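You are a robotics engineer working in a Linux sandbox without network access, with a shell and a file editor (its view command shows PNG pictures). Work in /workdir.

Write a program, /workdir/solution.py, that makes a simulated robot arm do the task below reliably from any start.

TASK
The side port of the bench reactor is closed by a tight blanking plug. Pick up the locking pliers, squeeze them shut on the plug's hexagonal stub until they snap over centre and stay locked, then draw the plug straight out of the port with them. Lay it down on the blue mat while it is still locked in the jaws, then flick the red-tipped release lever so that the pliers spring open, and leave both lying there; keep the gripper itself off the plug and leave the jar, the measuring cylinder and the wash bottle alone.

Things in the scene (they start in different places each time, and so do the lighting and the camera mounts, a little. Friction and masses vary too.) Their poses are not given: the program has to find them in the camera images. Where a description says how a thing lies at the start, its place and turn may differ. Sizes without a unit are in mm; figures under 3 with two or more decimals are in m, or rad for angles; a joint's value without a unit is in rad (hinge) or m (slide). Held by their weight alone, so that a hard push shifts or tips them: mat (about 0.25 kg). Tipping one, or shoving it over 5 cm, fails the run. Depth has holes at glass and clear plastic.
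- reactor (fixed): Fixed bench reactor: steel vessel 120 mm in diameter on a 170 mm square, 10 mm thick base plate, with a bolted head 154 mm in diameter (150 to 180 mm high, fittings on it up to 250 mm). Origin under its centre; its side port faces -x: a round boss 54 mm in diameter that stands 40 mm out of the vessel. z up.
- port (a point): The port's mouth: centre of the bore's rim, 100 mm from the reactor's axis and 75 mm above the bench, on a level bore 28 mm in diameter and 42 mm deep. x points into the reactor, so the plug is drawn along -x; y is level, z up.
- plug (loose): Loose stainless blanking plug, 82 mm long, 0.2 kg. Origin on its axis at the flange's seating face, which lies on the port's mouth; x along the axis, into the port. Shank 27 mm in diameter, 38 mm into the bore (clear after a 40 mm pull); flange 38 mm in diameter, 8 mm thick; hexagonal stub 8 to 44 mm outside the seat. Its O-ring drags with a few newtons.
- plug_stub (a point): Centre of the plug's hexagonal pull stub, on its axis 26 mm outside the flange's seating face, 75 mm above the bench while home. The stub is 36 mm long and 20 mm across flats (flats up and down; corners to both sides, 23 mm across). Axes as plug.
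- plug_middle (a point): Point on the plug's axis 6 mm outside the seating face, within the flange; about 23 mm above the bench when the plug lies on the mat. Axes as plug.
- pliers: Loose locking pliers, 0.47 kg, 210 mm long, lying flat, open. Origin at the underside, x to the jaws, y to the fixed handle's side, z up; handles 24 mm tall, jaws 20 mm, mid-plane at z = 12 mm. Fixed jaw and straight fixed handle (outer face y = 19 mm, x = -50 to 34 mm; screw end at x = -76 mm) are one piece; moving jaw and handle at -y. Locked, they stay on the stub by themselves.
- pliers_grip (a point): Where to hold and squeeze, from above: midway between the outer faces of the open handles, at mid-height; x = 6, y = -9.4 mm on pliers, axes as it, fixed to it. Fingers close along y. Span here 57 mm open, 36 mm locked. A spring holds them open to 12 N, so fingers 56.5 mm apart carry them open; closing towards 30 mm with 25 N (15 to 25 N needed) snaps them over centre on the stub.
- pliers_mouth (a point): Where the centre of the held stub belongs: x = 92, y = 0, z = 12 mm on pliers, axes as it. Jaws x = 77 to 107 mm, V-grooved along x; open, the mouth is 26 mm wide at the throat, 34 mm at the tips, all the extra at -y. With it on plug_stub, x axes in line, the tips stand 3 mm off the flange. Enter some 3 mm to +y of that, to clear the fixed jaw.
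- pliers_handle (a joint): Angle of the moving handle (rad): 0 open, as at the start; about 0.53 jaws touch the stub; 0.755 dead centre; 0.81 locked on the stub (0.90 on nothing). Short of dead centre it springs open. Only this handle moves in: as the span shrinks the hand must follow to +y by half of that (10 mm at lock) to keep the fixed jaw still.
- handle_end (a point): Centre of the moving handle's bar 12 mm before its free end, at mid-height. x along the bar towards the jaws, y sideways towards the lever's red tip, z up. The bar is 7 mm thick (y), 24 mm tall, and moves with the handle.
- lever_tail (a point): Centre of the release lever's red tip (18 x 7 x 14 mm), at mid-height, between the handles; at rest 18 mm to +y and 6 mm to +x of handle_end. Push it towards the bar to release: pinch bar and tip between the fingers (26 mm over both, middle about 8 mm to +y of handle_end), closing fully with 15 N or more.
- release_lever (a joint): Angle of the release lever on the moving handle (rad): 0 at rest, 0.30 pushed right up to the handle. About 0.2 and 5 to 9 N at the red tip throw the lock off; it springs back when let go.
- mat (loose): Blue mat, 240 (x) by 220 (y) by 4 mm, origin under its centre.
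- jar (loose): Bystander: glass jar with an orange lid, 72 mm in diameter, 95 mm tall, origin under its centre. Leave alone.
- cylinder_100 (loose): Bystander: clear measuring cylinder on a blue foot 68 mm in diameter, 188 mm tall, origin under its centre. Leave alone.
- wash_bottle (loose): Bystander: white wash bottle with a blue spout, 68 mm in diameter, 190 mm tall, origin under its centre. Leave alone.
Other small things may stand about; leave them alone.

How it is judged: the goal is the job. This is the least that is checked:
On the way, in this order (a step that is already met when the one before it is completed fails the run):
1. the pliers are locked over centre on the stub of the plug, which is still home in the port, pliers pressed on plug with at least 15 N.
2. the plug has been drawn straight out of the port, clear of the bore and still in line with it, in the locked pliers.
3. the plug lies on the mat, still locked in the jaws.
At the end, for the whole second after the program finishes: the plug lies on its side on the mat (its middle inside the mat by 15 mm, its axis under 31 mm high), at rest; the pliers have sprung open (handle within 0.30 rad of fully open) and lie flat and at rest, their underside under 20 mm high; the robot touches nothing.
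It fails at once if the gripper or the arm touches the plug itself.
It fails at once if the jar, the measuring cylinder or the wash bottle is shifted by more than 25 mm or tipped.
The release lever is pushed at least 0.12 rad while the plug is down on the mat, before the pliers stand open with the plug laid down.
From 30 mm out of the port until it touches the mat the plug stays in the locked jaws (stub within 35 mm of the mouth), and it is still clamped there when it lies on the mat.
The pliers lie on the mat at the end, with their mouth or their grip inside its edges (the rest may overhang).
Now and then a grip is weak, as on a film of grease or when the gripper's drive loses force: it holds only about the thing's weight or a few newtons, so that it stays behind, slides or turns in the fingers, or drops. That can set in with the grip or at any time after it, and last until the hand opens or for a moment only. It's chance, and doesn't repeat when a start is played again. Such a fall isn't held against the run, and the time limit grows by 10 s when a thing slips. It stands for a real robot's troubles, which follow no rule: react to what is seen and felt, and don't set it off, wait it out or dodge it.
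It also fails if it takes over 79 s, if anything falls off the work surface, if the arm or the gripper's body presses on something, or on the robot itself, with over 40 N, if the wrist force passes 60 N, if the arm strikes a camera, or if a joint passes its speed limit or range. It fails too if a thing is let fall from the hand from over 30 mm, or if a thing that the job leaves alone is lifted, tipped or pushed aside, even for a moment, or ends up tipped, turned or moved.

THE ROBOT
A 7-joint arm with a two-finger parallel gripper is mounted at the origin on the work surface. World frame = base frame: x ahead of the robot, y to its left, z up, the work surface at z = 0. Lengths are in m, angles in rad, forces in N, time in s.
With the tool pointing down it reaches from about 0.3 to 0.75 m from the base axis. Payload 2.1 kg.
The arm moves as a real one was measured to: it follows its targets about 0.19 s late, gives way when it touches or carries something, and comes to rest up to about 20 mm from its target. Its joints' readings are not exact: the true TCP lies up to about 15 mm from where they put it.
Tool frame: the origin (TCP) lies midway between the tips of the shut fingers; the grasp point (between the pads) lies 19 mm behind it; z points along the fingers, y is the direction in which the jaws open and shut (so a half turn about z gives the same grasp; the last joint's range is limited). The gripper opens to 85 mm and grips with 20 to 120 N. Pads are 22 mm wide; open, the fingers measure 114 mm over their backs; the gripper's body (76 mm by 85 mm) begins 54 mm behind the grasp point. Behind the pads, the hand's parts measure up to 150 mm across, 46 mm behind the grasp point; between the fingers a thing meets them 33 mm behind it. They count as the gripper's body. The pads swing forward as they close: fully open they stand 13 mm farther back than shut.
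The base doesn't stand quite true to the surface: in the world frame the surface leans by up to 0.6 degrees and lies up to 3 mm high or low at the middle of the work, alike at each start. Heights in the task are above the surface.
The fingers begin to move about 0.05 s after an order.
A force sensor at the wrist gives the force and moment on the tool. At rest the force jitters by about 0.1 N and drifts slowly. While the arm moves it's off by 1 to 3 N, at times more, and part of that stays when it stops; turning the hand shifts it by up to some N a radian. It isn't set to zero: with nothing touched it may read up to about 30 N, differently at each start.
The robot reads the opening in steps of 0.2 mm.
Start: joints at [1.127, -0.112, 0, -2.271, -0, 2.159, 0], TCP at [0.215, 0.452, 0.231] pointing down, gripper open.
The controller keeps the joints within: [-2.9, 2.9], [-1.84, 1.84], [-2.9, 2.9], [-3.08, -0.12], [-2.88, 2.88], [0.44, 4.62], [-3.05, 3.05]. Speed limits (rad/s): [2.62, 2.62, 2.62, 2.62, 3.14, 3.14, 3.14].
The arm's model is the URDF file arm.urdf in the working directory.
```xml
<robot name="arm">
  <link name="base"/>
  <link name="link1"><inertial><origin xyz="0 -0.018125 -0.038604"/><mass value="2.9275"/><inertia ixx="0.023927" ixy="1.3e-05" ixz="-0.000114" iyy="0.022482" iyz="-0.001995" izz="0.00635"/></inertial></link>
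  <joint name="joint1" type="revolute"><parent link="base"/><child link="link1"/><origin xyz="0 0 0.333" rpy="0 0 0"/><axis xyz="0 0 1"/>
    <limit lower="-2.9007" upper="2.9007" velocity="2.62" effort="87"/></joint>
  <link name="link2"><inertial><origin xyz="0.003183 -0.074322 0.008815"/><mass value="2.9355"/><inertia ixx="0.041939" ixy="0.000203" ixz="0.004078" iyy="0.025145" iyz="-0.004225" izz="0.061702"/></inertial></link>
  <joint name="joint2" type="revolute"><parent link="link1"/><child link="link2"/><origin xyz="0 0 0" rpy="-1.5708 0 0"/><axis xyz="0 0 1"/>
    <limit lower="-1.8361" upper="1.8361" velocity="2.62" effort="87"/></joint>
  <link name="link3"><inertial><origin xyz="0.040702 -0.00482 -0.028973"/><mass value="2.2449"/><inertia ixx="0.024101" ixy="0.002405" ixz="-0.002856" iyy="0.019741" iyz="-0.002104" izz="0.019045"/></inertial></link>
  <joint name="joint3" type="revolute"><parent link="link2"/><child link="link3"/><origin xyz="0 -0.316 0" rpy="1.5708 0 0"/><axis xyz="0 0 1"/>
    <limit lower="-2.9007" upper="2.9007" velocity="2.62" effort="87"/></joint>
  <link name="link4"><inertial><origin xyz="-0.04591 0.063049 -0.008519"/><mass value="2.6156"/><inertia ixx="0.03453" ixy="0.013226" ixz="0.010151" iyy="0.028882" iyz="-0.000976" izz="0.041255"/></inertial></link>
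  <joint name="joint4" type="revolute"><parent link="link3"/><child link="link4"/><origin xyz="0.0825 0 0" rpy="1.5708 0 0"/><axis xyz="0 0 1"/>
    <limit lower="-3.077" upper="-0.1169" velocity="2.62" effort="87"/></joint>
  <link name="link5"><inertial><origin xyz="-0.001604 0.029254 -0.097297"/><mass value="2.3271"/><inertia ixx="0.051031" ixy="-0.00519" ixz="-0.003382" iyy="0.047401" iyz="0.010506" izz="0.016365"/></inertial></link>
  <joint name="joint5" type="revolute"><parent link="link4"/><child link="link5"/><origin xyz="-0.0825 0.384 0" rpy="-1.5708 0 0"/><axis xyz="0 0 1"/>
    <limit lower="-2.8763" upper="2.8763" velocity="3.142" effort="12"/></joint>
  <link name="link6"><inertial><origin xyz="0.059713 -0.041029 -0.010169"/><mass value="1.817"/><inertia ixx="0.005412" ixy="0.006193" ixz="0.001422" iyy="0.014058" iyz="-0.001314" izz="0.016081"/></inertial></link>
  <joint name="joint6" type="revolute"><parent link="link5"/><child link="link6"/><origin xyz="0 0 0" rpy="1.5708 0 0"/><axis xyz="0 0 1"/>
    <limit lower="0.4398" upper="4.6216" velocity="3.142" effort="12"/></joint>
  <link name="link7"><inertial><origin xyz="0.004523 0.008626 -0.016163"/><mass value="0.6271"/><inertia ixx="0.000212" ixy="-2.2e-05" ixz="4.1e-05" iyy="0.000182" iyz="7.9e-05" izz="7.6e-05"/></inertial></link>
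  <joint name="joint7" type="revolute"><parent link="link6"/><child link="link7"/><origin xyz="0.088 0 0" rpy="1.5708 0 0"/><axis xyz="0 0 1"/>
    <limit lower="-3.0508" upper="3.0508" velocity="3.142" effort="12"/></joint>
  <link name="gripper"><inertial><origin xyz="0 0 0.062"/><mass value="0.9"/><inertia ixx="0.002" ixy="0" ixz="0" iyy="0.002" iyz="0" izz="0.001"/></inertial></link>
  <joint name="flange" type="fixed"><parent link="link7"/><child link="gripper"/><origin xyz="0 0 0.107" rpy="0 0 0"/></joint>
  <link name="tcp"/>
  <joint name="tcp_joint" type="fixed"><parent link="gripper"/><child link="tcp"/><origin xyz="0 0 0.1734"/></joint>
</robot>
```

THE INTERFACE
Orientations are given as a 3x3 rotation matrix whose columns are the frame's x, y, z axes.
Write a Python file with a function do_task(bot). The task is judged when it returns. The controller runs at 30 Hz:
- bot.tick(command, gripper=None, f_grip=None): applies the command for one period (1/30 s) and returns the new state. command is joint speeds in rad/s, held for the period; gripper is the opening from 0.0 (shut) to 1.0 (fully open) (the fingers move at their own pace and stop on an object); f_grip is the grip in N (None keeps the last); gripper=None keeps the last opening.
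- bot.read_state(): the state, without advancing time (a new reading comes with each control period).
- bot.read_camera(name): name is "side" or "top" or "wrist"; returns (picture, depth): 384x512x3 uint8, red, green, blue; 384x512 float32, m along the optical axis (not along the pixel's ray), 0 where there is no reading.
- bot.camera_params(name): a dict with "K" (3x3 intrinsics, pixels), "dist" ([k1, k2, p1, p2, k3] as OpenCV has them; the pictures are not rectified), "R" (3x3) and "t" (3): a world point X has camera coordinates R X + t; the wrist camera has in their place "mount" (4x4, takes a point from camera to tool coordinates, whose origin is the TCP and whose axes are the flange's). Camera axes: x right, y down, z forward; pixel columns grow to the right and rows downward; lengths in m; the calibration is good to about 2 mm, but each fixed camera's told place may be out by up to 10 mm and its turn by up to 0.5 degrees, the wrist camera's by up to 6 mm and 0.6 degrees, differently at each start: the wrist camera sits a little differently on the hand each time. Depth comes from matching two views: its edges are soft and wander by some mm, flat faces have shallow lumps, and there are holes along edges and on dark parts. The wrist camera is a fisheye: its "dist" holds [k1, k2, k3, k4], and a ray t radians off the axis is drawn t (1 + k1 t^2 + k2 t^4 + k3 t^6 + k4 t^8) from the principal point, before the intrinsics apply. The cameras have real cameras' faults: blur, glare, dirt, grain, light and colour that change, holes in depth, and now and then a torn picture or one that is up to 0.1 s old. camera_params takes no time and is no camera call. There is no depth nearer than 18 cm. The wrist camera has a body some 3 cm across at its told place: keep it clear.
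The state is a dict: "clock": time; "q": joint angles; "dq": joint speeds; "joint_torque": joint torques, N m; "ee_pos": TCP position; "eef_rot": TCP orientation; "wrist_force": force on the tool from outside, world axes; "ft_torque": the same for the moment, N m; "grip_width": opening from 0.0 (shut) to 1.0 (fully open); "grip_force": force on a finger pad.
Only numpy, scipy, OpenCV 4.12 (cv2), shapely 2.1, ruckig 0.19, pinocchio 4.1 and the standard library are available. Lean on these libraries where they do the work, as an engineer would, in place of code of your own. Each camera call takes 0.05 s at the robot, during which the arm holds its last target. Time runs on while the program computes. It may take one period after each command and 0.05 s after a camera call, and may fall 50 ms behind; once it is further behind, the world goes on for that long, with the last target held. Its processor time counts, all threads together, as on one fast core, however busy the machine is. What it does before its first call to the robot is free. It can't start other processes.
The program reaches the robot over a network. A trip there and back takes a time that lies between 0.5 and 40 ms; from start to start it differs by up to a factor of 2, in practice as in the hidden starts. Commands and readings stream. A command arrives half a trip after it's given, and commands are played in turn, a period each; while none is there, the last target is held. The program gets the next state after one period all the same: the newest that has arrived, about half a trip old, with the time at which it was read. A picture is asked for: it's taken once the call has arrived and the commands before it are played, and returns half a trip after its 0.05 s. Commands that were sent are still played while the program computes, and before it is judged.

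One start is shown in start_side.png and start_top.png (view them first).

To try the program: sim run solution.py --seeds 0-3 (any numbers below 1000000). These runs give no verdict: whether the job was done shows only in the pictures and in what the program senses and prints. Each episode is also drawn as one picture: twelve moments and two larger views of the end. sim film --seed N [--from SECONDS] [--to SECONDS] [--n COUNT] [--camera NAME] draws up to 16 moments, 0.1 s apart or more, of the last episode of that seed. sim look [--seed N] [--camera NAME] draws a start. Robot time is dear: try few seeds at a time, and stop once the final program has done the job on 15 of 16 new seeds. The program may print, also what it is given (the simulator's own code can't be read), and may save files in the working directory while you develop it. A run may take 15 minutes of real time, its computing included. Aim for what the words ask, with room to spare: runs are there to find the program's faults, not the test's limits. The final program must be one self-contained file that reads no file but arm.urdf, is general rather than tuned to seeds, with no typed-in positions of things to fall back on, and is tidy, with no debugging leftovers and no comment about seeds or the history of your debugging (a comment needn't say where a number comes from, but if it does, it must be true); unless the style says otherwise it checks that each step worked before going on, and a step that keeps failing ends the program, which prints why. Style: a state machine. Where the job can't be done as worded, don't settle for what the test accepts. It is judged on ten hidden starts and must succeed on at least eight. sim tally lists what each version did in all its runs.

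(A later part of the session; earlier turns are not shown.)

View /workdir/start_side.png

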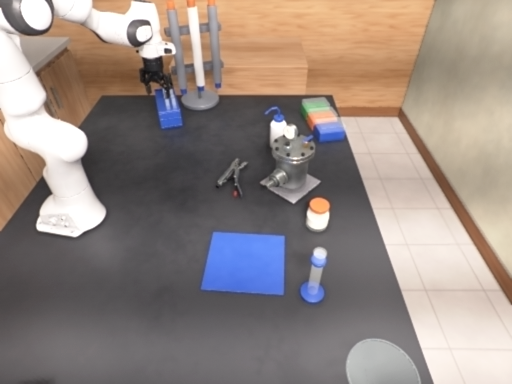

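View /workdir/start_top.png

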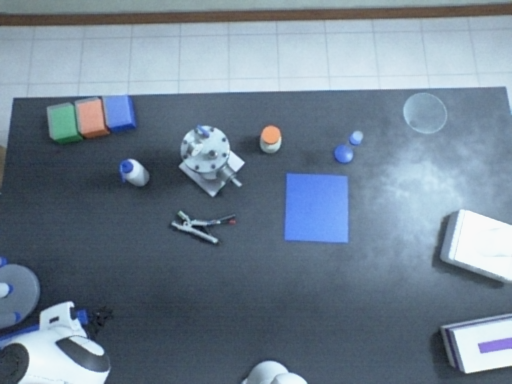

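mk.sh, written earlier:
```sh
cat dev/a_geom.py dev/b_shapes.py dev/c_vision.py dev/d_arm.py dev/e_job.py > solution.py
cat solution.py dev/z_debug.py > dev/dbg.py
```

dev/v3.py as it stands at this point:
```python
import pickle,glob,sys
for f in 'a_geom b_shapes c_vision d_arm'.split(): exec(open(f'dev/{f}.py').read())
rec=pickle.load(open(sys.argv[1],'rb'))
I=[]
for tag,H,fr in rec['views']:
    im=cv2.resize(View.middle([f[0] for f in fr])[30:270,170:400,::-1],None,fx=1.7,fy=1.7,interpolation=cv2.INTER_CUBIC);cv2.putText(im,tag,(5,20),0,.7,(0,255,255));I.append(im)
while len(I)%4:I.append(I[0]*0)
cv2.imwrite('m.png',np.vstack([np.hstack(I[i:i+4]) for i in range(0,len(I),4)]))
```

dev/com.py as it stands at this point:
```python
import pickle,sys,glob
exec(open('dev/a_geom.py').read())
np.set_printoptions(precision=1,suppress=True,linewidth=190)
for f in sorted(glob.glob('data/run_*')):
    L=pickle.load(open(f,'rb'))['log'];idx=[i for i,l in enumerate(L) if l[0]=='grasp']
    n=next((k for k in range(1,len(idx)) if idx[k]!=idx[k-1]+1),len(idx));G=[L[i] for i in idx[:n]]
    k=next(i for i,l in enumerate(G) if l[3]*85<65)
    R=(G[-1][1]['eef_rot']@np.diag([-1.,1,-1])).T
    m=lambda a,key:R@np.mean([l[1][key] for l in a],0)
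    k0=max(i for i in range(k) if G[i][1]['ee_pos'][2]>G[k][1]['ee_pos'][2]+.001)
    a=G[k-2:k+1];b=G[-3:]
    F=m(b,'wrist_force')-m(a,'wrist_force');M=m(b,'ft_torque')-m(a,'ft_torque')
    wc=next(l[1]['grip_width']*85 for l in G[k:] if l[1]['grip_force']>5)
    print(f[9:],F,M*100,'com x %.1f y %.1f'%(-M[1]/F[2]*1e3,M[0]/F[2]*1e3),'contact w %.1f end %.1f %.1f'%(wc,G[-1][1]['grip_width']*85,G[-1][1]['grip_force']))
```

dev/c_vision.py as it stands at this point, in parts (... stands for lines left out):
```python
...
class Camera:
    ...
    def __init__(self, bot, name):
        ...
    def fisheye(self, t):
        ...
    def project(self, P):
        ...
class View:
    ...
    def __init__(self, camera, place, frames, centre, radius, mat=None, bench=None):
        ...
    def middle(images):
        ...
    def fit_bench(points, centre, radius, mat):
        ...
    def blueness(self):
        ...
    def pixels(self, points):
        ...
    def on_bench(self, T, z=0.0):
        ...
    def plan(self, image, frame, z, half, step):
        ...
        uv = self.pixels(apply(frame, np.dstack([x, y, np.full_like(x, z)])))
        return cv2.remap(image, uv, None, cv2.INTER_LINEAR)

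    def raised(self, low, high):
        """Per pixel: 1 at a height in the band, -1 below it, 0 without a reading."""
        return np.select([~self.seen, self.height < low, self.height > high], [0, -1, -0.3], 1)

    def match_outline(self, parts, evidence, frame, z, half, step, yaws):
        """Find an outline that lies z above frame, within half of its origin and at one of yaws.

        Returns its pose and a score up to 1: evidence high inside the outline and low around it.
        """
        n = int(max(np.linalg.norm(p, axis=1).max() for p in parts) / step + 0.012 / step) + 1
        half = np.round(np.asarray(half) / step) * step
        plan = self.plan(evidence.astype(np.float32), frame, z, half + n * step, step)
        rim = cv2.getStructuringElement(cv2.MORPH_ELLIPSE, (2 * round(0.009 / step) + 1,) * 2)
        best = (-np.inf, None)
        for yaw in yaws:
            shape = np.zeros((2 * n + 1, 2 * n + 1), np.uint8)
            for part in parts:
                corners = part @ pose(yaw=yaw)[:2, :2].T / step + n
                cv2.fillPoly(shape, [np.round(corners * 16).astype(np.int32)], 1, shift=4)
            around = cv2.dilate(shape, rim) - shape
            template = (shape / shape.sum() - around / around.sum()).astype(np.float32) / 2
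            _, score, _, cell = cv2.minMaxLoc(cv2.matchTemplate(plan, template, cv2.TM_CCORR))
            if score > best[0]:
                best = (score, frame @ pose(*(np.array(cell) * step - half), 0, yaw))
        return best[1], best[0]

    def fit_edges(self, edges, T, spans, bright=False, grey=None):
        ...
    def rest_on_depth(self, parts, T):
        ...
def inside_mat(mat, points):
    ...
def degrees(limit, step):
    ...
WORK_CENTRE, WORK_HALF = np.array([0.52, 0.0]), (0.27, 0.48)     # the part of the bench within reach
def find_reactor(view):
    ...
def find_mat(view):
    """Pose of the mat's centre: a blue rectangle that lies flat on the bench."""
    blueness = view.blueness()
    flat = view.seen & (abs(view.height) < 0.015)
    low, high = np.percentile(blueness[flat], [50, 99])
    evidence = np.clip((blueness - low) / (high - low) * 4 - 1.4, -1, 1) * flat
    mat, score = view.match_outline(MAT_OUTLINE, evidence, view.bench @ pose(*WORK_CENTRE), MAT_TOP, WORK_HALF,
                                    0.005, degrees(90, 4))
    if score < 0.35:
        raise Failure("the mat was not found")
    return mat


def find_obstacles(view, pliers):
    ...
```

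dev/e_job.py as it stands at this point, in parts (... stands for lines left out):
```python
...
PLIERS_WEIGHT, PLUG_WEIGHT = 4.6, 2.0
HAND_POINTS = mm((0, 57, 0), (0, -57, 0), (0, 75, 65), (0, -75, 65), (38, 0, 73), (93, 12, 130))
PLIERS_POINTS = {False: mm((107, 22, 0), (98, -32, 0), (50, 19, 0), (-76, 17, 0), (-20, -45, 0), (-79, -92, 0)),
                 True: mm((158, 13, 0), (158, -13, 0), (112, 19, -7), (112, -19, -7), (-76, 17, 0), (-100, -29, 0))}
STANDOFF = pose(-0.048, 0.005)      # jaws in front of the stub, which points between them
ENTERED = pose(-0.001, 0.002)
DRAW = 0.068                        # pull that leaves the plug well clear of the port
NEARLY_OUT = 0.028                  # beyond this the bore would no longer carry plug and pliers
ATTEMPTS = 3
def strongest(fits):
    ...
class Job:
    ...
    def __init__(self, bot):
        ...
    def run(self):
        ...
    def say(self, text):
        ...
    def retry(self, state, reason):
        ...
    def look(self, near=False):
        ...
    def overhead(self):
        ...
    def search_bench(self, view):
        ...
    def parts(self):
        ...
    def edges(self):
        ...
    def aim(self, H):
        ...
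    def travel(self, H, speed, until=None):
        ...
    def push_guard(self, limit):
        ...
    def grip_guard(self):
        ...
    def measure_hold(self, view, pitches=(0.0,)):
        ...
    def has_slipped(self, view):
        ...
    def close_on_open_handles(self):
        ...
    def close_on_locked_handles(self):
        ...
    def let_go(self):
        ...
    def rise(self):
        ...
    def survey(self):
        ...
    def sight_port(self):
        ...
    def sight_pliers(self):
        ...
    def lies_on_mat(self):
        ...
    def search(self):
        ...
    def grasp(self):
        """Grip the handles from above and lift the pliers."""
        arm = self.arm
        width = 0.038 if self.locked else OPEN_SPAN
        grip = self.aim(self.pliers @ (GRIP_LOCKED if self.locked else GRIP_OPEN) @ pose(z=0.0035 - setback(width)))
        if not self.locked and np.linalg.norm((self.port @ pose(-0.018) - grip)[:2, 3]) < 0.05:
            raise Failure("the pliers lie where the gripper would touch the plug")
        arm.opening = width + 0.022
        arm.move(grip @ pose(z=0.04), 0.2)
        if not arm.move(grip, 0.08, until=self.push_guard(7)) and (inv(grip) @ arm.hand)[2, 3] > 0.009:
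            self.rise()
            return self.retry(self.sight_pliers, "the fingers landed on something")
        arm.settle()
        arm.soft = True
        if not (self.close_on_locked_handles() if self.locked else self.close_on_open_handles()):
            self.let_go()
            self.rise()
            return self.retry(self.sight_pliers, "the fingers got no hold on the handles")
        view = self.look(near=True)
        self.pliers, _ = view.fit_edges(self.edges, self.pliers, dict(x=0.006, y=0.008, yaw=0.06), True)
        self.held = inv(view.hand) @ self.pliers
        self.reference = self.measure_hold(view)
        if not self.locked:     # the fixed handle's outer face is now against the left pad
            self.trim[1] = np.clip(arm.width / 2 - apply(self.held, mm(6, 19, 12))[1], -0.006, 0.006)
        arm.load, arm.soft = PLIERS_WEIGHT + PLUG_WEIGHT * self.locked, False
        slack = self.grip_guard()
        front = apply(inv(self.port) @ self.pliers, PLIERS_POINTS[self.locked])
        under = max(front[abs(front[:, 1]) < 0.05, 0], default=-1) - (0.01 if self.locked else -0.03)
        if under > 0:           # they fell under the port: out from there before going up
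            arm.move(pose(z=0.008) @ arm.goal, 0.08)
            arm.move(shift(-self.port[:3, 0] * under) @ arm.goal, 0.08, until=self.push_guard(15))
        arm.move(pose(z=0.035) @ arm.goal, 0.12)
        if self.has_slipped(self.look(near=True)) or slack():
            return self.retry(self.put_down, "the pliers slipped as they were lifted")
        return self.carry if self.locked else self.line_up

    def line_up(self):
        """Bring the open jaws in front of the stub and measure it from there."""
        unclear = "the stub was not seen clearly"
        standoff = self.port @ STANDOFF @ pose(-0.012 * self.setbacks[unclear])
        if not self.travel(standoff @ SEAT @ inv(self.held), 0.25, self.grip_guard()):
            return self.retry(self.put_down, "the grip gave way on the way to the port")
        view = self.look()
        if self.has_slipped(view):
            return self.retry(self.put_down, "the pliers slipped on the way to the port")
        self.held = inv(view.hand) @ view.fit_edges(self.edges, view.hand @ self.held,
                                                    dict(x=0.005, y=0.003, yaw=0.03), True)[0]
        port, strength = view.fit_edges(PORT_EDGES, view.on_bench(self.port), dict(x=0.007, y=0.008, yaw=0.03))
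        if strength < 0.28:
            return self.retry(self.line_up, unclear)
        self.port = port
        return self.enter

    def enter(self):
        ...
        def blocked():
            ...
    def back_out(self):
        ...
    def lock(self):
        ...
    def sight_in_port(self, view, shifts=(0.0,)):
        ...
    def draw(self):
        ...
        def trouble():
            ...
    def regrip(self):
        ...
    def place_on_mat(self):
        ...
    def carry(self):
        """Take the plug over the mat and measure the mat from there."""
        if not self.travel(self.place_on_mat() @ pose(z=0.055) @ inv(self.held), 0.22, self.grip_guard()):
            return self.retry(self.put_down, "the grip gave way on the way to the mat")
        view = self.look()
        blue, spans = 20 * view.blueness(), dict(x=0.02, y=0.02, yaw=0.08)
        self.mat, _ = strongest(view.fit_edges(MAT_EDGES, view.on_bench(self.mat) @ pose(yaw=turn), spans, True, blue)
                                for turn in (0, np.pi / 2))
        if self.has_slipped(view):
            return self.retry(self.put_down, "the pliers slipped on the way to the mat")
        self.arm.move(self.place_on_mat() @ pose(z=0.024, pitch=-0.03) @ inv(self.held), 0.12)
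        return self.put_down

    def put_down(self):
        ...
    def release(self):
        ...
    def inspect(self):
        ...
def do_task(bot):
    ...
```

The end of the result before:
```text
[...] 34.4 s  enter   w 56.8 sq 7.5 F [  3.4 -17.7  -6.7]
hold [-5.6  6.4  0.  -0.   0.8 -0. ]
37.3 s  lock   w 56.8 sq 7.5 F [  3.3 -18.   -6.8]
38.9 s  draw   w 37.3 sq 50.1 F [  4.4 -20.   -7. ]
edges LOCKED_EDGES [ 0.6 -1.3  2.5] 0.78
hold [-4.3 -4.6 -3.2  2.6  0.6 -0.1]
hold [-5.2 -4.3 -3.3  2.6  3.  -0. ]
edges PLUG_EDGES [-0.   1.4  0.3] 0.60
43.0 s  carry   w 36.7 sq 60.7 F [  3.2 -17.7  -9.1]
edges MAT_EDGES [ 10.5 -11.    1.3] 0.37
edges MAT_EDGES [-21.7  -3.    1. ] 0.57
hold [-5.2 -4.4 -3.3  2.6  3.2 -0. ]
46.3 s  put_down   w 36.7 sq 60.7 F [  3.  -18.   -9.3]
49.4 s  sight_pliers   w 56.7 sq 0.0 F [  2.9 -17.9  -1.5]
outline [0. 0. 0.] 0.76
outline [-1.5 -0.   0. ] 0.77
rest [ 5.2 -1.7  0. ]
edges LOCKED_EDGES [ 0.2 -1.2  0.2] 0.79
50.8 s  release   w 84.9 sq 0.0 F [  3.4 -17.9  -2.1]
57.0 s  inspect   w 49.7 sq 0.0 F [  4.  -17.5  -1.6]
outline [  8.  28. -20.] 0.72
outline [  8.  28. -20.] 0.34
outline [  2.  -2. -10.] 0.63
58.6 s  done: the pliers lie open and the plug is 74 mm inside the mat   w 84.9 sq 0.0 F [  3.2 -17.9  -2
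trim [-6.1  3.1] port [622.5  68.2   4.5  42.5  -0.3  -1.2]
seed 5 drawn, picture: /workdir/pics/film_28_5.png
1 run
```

```bash
cd /workdir; cat > dev/t_mat.py <<'E'
import pickle,glob
for f in 'a_geom b_shapes c_vision'.split(): exec(open(f'dev/{f}.py').read())
class B:
    def __init__(s,d):s.d=d
    def camera_params(s,n):return s.d[n]
out=[]
for f in sorted(glob.glob('data/run_*'))[:8]:
    r=pickle.load(open(f,'rb'));b=B(r['params'])
    def mk(x):
        tag,cam,place,col,dp,bench,draw=x;return View(Camera(b,cam),place,[(col,dp)]*3,None,None,None,bench)
    v=mk(r['views'][0]);m=find_mat(v)
    I=v.plan(v.colour[...,::-1].copy(),m,.004,(.19,.19),.001)
    cv2.rectangle(I,(70,80),(310,300),(0,255,0))
    w=mk([x for x in r['views'] if x[0].startswith('carry')][-1])
    I2=w.plan(w.colour[...,::-1].copy(),w.on_bench(m),.004,(.19,.19),.001);cv2.rectangle(I2,(70,80),(310,300),(0,255,0))
    print(f,np.degrees(yaw_of(m)));out.append(np.hstack([I,I2]))
cv2.imwrite('m.png',np.vstack([np.hstack(out[i:i+2]) for i in(0,2,4,6)]))
E
python3 dev/t_mat.py; sim film --seed 5 --from 18 --to 34 --n 12
```

View /workdir/m.png

```text
data/run_10072.pkl -81.99714832223289
data/run_15656.pkl -77.99785189822164
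data/run_17784.pkl -90.00012907413864
data/run_34248.pkl -73.99637877855264
data/run_4696.pkl 86.00049196122812
data/run_63484.pkl -81.9988762395672
data/run_75851.pkl 86.00234270824355
data/run_90957.pkl -85.99971712346047
picture: /workdir/pics/part_1_5.png
```

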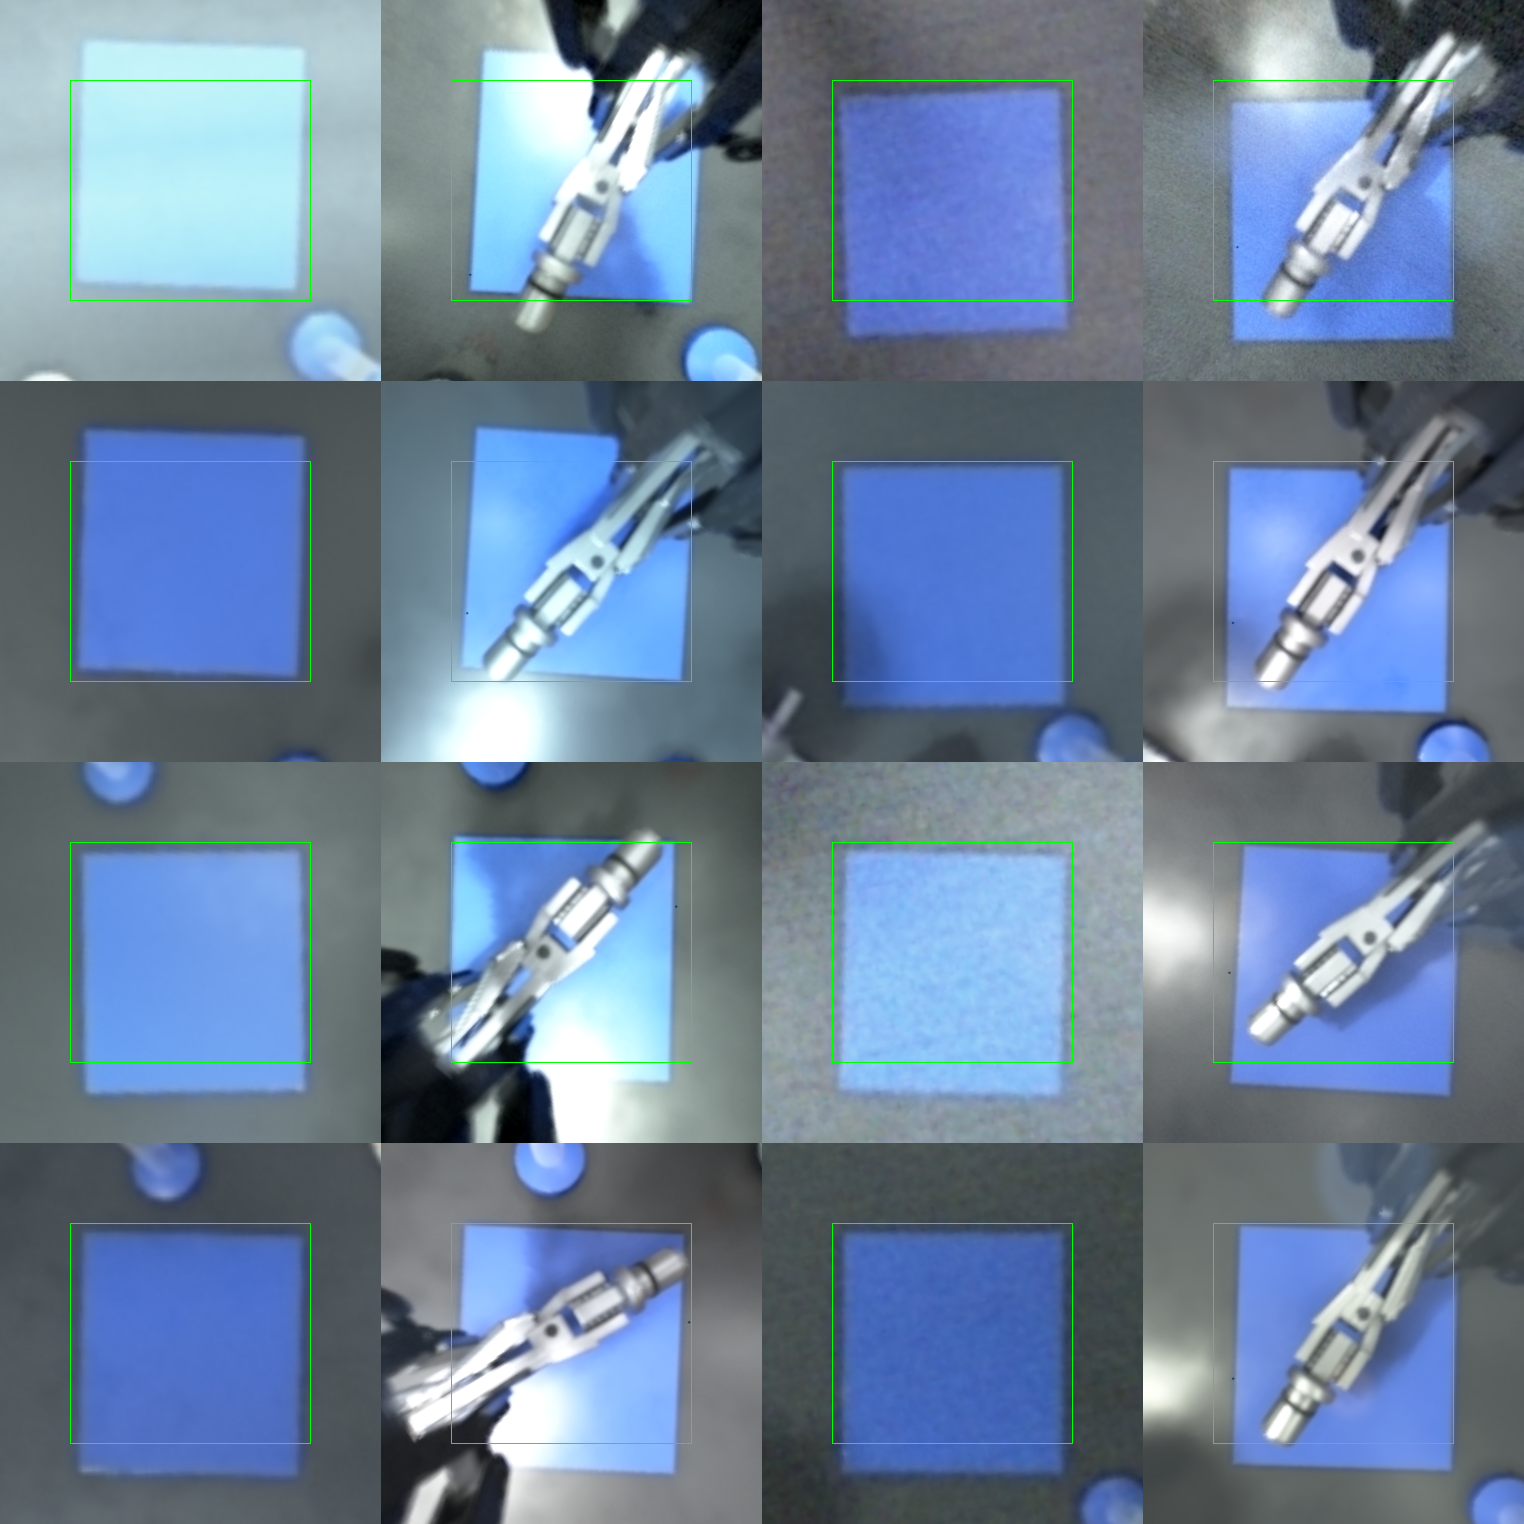

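```bash
cd /workdir; python3 - <<'E'
def rep(s,a,b):
    assert s.count(a)==1,(s.count(a),a);return s.replace(a,b)
s=open('dev/c_vision.py').read()
s=rep(s,"half, step, yaws):","half, step, yaws, rim=0.009):")
s=rep(s,"evidence high inside the outline and low around it.","evidence high inside the outline and low on a rim around it.")
s=rep(s,"n = int(max(np.linalg.norm(p, axis=1).max() for p in parts) / step + 0.012 / step) + 1","n = int((np.linalg.norm(np.vstack(parts), axis=1).max() + rim) / step) + 2")
s=rep(s,"rim = cv2.getStructuringElement(cv2.MORPH_ELLIPSE, (2 * round(0.009 / step) + 1,) * 2)","brush = cv2.getStructuringElement(cv2.MORPH_ELLIPSE, (2 * round(rim / step) + 1,) * 2)")
s=rep(s,"cv2.dilate(shape, rim)","cv2.dilate(shape, brush)")
s=rep(s,"0.005, degrees(90, 4))","0.005, degrees(90, 4), 0.04)")
s=rep(s,"* 4 - 1.4","* 3 - 1.4")
s=rep(s,'''    flat = view.seen & (abs(view.height) < 0.015)
''','''    flat = view.seen & (abs(view.height) < 0.015)
''')
open('dev/c_vision.py','w').write(s)
s=open('dev/e_job.py').read()
a=s.index("        blue, spans =");b=s.index("        if self.has_slipped(view):\n            return self.retry(self.put_down, \"the pliers slipped on the way to the mat")
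s=s[:a]+'''        mat, strength = view.fit_edges(MAT_EDGES, view.on_bench(self.mat), dict(x=0.02, y=0.02, yaw=0.08), True,
                                       20 * view.blueness())
        if strength > 0.3:
            self.mat = mat
'''+s[b:]
s=rep(s,'''        if not self.locked and np.linalg.norm((self.port @ pose(-0.018) - grip)[:2, 3]) < 0.05:
''','''        stub = apply(inv(grip) @ self.port, np.c_[PORT_OUTLINE[0], np.zeros(len(PORT_OUTLINE[0]))])
        if not self.locked and shapely.Polygon(stub[:, :2]).distance(shapely.box(-0.038, -0.075, 0.038, 0.075)) < 0.006:
''')
open('dev/e_job.py','w').write(s)
E
python3 dev/t_mat.py
```

View /workdir/m.png

View /workdir/pics/part_1_5.png

```text
data/run_10072.pkl 10.00053027888535
data/run_15656.pkl 9.999922443103666
data/run_17784.pkl 1.9999804319933139
data/run_34248.pkl 13.99999891137448
data/run_4696.pkl -2.0000489413722775
data/run_63484.pkl 10.000093290492456
data/run_75851.pkl -2.000002194241705
data/run_90957.pkl 2.000002700276484
```

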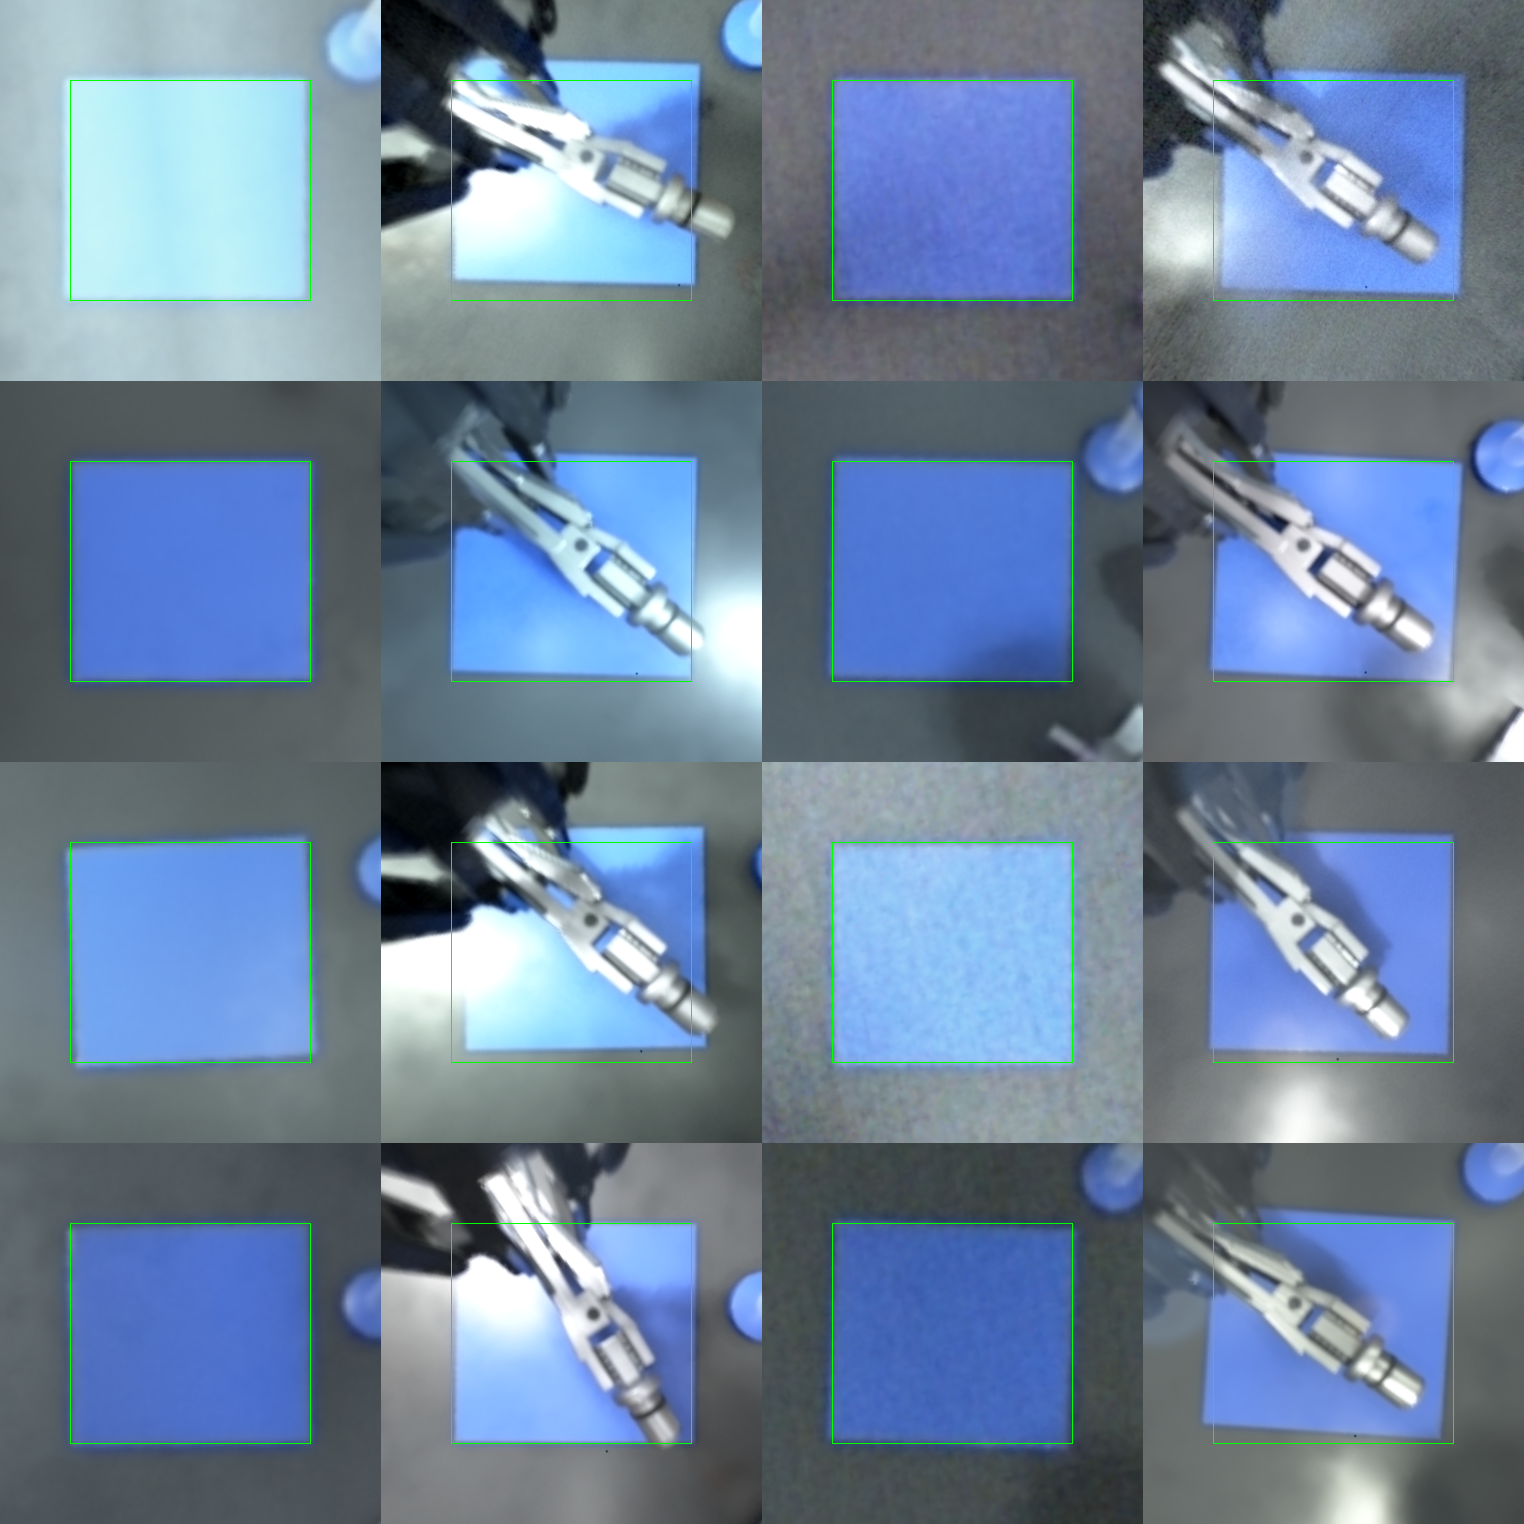

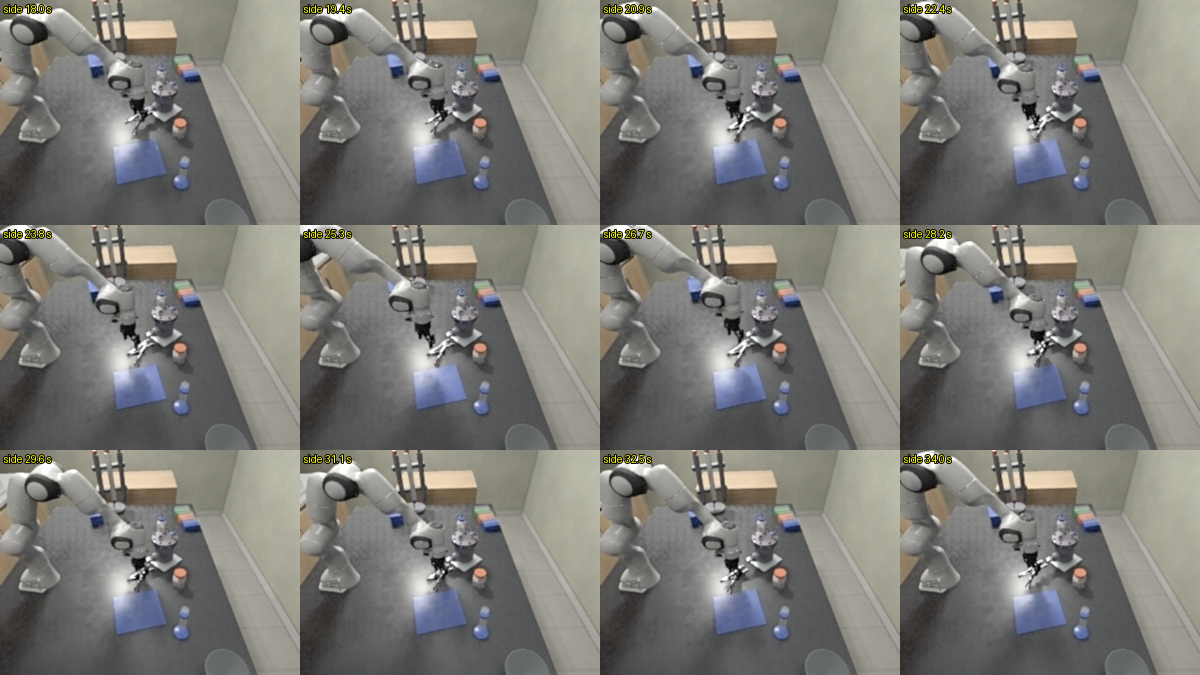

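```bash
cd /workdir; sh dev/mk.sh; sim run dev/dbg.py --seeds 20-27 > out2.txt; grep -vE " s  (survey|sight_port|sight_pliers|grasp|enter|lock|release|inspect|put_down|carry) |printed|drawn|rest|outline" out2.txt | cut -c1-150 | sed 's/^ *//; s/peaks.*: {/{/'
```

```text
seed 20: ran (56.27 s, 1.3 s of it while the program computed)
{'wrist_N': 8.09, 'joint_speed': 0.33}
key 9866
edges PORT_EDGES [ 0.1  0.1 -1.5] 0.65
edges OPEN_EDGES [-1.9 -0.1 -0.7] 0.82
edges OPEN_EDGES [ 2.7 -1.9  0.8] 0.68
hold [-11.3   6.4   0.2   0.7   0.3  -0.1]
hold [-10.6   5.6   0.2   1.1   0.5  -0.1]
10.7 s  line_up   w 56.5 sq 8.2 F [ 12.9 -15.   -2.4]
hold [-9.6  4.5  0.2  1.8  0.8 -0.1]
edges OPEN_EDGES [ 1.9 -1.9  1.2] 0.50
edges PORT_EDGES [-0.2  2.3  1.1] 0.62
hold [-15.1   8.2   1.4  -1.    5.   -0.6]
17.9 s  the jaws did not go over the stub   w 56.5 sq 8.3 F [ 11.6 -14.8  -2.4]
17.9 s  back_out   w 56.5 sq 8.3 F [ 11.6 -14.8  -2.4]
edges OPEN_EDGES [ 0.1  1.2 -0.7] 0.80
edges OPEN_EDGES [ 4.3 -1.3  1.3] 0.58
hold [-8.9  5.6 -0.   1.5 -0.2  0. ]
hold [-10.    4.6  -0.    2.3   1.    0. ]
30.3 s  line_up   w 56.8 sq 7.4 F [ 11.5 -14.8  -2.4]
hold [-11.2   9.5   0.5  -1.5   2.8  -0.5]
edges OPEN_EDGES [ 0.5 -1.3  0.8] 0.50
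edges PORT_EDGES [ 0.4 -0.2  0.1] 0.63
hold [-12.4   9.3  -0.1  -1.1   3.8  -0. ]
36.2 s  draw   w 37.0 sq 50.7 F [ 13.2 -16.7  -2.4]
edges LOCKED_EDGES [-0.7  1.2  1.3] 0.71
hold [-10.1  -3.9  -4.2   3.2   0.9   0.2]
hold [-10.6  -4.2  -4.2   3.8   3.5   0.1]
edges PLUG_EDGES [-0.   2.7 -0. ] 0.62
edges MAT_EDGES [-3.5  3.5  1.1] 0.50
hold [-11.4  -3.6  -3.7   3.2   5.8   0.1]
edges LOCKED_EDGES [-1.8 -2.4  0.1] 0.73
54.8 s  done: the pliers lie open and the plug is 82 mm inside the mat   w 84.9 sq 0.0 F [ 12.  -15.2   1.9]
trim [0.  3.5] port [604.1  -2.1   8.2  49.6   0.4  -1. ]
seed 21: ran (38.75 s, 0.93 s of it while the program computed)
{'wrist_N': 7.57, 'joint_speed': 0.36}
key 135744
edges PORT_EDGES [ 1.   0.9 -2.7] 0.65
edges OPEN_EDGES [-1.3  0.1 -0.7] 0.83
edges OPEN_EDGES [ 1.6 -1.6 -0.9] 0.78
hold [-12.    7.4  -0.1  -1.2  -0.1  -0. ]
hold [-14.2   7.    0.5  -0.9   3.3  -0. ]
10.2 s  line_up   w 55.3 sq 9.7 F [-8.8  3.9 -5.7]
hold [-12.2   6.7  -0.1  -0.6   1.2  -0. ]
edges OPEN_EDGES [ 0.9 -0.5  0.9] 0.75
edges PORT_EDGES [-0.3  3.5  1.3] 0.59
hold [-12.5   6.4  -0.1  -0.    0.6  -0. ]
17.6 s  draw   w 38.8 sq 50.4 F [-8.9  1.7 -5.9]
edges LOCKED_EDGES [ 0.5 -0.7  1.5] 0.79
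hold [-11.2  -2.3  -1.5   1.8   1.4  -0.1]
hold [-11.4  -2.1  -1.3   1.7   1.7  -0.2]
edges PLUG_EDGES [ 0.   2.4 -0.3] 0.61
edges MAT_EDGES [-5.2 -6.2  2.5] 0.55
hold [-11.8  -2.4  -1.2   1.9   4.2  -0. ]
edges LOCKED_EDGES [ 0.1 -0.8  0.2] 0.80
37.3 s  done: the pliers lie open and the plug is 76 mm inside the mat   w 84.9 sq 0.0 F [-9.2  4.7 -0.6]
trim [0.  1.8] port [605.3 103.5   8.9  38.6  -0.5  -1.3]
seed 22: ran (40.75 s, 0.84 s of it while the program computed)
{'wrist_N': 7.98, 'joint_speed': 0.34}
key 8988
edges PORT_EDGES [-0.9 -0.1  0.5] 0.62
edges OPEN_EDGES [ 0.1  0.5 -1. ] 0.82
edges OPEN_EDGES [ 0.6 -0.9 -0.1] 0.79
hold [-13.7   6.5   0.   -0.2  -0.5  -0.1]
hold [-14.5   6.5   0.   -0.1   0.8  -0.1]
10.6 s  line_up   w 56.2 sq 8.7 F [ -0.6  -8.5 -22.8]
hold [-13.2   6.5   0.    0.   -0.6  -0.1]
edges OPEN_EDGES [ 0.1 -0.1  0.3] 0.76
edges PORT_EDGES [0.4 3.3 0.4] 0.63
hold [-13.4   6.6   0.   -0.   -0.5  -0.1]
19.4 s  draw   w 38.5 sq 51.3 F [  0.6 -10.8 -23.6]
edges LOCKED_EDGES [ 0.6 -0.   1.4] 0.75
hold [-13.   -2.2  -2.1   1.3   0.4  -0.1]
hold [-12.8  -2.4  -2.1   1.9   0.7  -0.1]
edges PLUG_EDGES [ 0.   2.4 -0.2] 0.62
edges MAT_EDGES [-4.  -2.2  2.3] 0.57
hold [-13.4  -2.3  -2.1   1.7   1.8  -0.1]
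edges LOCKED_EDGES [ 0.6 -0.7  0.8] 0.80
39.3 s  done: the pliers lie open and the plug is 85 mm inside the mat   w 84.9 sq 0.0 F [ -0.7  -8.3 -17.8]
trim [0.  2.4] port [605.8  52.5   4.1  52.9  -0.2  -1.3]
seed 23: ran (37.31 s, 0.78 s of it while the program computed)
{'wrist_N': 8.09, 'joint_speed': 0.37}
key 20193
edges PORT_EDGES [ 0.4 -0.3 -0.9] 0.52
edges OPEN_EDGES [-0.9 -0.1 -0.5] 0.68
edges OPEN_EDGES [ 2.6 -0.4 -1.4] 0.74
hold [-12.3   7.3   0.1  -1.6   0.2  -0.1]
hold [-11.8   7.1   0.1  -1.1  -0.6  -0.1]
10.2 s  line_up   w 56.2 sq 8.2 F [-26.1   5.9  -5.9]
hold [-14.1   6.8   0.   -0.7   0.1  -0. ]
edges OPEN_EDGES [-0.8 -0.5  0.9] 0.55
edges PORT_EDGES [-1.4  2.9  1.3] 0.60
hold [-12.2   7.2   0.1  -1.1  -0.3  -0. ]
16.8 s  draw   w 37.5 sq 50.3 F [-25.6   4.5  -6.1]
edges LOCKED_EDGES [ 1.5 -0.3  1. ] 0.64
hold [-10.1  -3.3  -1.9   1.2  -1.1  -0.1]
hold [-10.1  -2.7  -1.9   0.9  -0.3  -0.1]
edges PLUG_EDGES [ 0.  -1.7  0.6] 0.36
edges MAT_EDGES [-3.  -5.2 -1.1] 0.38
hold [-11.5  -2.9  -1.6   1.2   1.8   0.1]
edges LOCKED_EDGES [ 0.3 -0.1 -1.2] 0.61
35.9 s  done: the pliers lie open and the plug is 86 mm inside the mat   w 84.9 sq 0.0 F [-26.    7.5  -1.3]
trim [0. 2.] port [592.2 141.4  11.5  38.4  -0.2  -1.1]
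seed 24: ran (50.18 s, 0.86 s of it while the program computed)
{'wrist_N': 8.25, 'joint_speed': 0.34}
key 51884
edges PORT_EDGES [ 0.3 -0.4 -1. ] 0.52
edges OPEN_EDGES [-5.1 -0.3 -0.2] 0.49
edges OPEN_EDGES [1.3 0.7 0.4] 0.52
hold [-12.2  11.4  -0.2   0.1   0.7   0.1]
hold [-13.8  11.4  -0.1  -0.4   5.6   0.1]
10.3 s  the pliers slipped as they were lifted   w 56.0 sq 8.4 F [ 3.2 -3.3 -0.7]
edges OPEN_EDGES [-4.8 -0.1 -0.8] 0.49
edges OPEN_EDGES [ 0.7 -0.6  1.4] 0.52
hold [-13.2  11.1   0.2   1.5   0.4  -0. ]
hold [-14.   11.1   0.2   0.8   3.3  -0.1]
20.8 s  line_up   w 56.2 sq 8.6 F [ 3.2 -3.4 -0.8]
hold [-13.7  11.3   0.2   0.8   2.8  -0.1]
edges OPEN_EDGES [ 0.6 -0.1  0.2] 0.51
edges PORT_EDGES [ 0.7  2.8 -1. ] 0.49
hold [-13.6  11.1   0.1   0.8   2.1  -0.1]
29.5 s  draw   w 38.7 sq 51.3 F [ 4.1 -6.5 -0.9]
edges LOCKED_EDGES [ 3.7 -0.6  1.6] 0.59
hold [-7.5  2.3 -2.2  2.8 -1.4 -0. ]
hold [-6.8  1.3 -2.2  3.9 -1.7 -0. ]
edges PLUG_EDGES [ 0.  -1.8  0.7] 0.27
edges MAT_EDGES [ 1.  -9.2  3.4] 0.30
hold [-7.8  1.8 -2.2  3.3  0.2 -0. ]
edges LOCKED_EDGES [ 2.2 -0.2  0.5] 0.54
48.8 s  done: the pliers lie open and the plug is 86 mm inside the mat   w 84.9 sq 0.0 F [ 3.5 -3.3  4. ]
trim [ 0.  -2.3] port [624.6  32.5   3.4  48.   -0.3  -1. ]
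seed 25: ran (37.76 s, 0.87 s of it while the program computed)
{'wrist_N': 7.46, 'joint_speed': 0.34}
key 43657
edges PORT_EDGES [ 0.2 -0.7 -0.7] 0.68
edges OPEN_EDGES [-1.8 -1.1  0.7] 0.83
edges OPEN_EDGES [ 1.8  0.6 -0.5] 0.78
hold [-11.5  11.2  -0.1  -0.5  -0.1   0.1]
hold [-11.2  11.   -0.1  -0.3   0.4   0.1]
10.3 s  line_up   w 56.8 sq 7.4 F [ 1.7 -6.8 -4.1]
hold [-10.7  11.2  -0.1  -0.6   0.4   0.1]
edges OPEN_EDGES [0.6 0.1 0. ] 0.64
edges PORT_EDGES [-1.8  1.9  0.6] 0.68
hold [-12.6  11.1   0.7  -0.5   2.9   0.1]
17.8 s  draw   w 37.5 sq 50.3 F [ 2.9 -9.1 -4.7]
edges LOCKED_EDGES [0.1 0.1 0.6] 0.77
hold [-10.5   1.8  -2.5   0.2  -0.4   0. ]
hold [-10.    1.8  -2.5   0.5  -1.2   0. ]
edges PLUG_EDGES [-0.   2.4 -0.1] 0.64
edges MAT_EDGES [-3.3  0.2  0.6] 0.55
hold [-11.    1.8  -2.5   0.5   0.7   0. ]
edges LOCKED_EDGES [-0.4 -1.2 -0.9] 0.79
36.4 s  done: the pliers lie open and the plug is 84 mm inside the mat   w 84.9 sq 0.0 F [ 1.9 -7.4  0.4]
trim [ 0.  -1.6] port [616.8 -16.3   6.7  46.   -0.2  -0.9]
seed 26: ran (41.44 s, 0.89 s of it while the program computed)
{'wrist_N': 7.8, 'joint_speed': 0.33}
key 33849
edges PORT_EDGES [-0.5 -0.9  1.4] 0.60
edges OPEN_EDGES [-0.8  0.8 -0.7] 0.82
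edges OPEN_EDGES [ 2.8  0.4 -0. ] 0.71
hold [-17.9   8.8   0.9  -0.2   1.3  -0. ]
hold [-18.6   8.6   0.9   0.    1.8  -0. ]
12.3 s  line_up   w 56.0 sq 8.7 F [  4.2  -2.9 -10.1]
hold [-18.7   8.8   0.9  -0.1   1.9  -0. ]
edges OPEN_EDGES [0.1 0.1 0. ] 0.56
edges PORT_EDGES [-1.   1.5  0.3] 0.56
hold [-17.7   8.7   0.8  -0.1   0.7  -0. ]
21.1 s  draw   w 38.3 sq 51.1 F [  5.8  -5.1 -10.5]
edges LOCKED_EDGES [ 1.1 -1.   2. ] 0.67
hold [-16.5  -1.   -1.4   1.9   0.2  -0. ]
hold [-16.9  -0.8  -1.5   2.    1.6  -0. ]
edges PLUG_EDGES [ 0.   2.6 -0.2] 0.48
edges MAT_EDGES [-2.2 -4.   2.7] 0.50
hold [-17.9  -0.8  -0.9   2.1   2.8   0. ]
edges LOCKED_EDGES [-0.3 -0.4 -0. ] 0.73
40.0 s  done: the pliers lie open and the plug is 77 mm inside the mat   w 84.9 sq 0.0 F [ 4.4 -2.5 -5.2]
trim [6.2 0.3] port [619.2 -20.7   7.9  53.7   0.4  -1. ]
seed 27: ran (39.61 s, 0.9 s of it while the program computed)
{'wrist_N': 8.17, 'joint_speed': 0.36}
key 29247
edges PORT_EDGES [-0.3  1.   0.1] 0.60
edges OPEN_EDGES [-2.9  0.2  0.3] 0.75
edges OPEN_EDGES [ 1.9 -4.  -1.5] 0.72
hold [-12.5   3.8  -0.   -1.8   1.3  -0.1]
hold [-13.7   3.9   0.6  -1.9   2.6  -0.1]
10.8 s  line_up   w 55.3 sq 8.6 F [-9.6  2.1 -1.7]
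hold [-13.5   3.9   0.5  -1.5   2.5  -0. ]
edges OPEN_EDGES [-0.   0.1  0.2] 0.67
edges PORT_EDGES [-1.7  4.4  0.3] 0.49
hold [-14.1   3.8   0.1  -1.5   2.8  -0.1]
18.7 s  draw   w 38.8 sq 50.4 F [-8.3 -0.4 -2.3]
edges LOCKED_EDGES [ 0.4 -0.4  1.4] 0.73
hold [-11.6  -4.6  -2.2   0.1   0.1  -0.2]
hold [-11.6  -4.8  -2.2   0.2   0.3  -0.2]
edges PLUG_EDGES [ 0.   2.2 -0.3] 0.52
edges MAT_EDGES [-2.3 -0.5 -1.4] 0.51
hold [-11.8  -4.6  -2.2   0.2   0.6  -0.2]
edges LOCKED_EDGES [-1.2 -0.7  0.9] 0.76
38.1 s  done: the pliers lie open and the plug is 81 mm inside the mat   w 84.9 sq 0.0 F [-9.4  2.5  3.2]
trim [0.  5.1] port [599.6  46.5   5.1  44.4  -0.4  -1.5]
8 run
```

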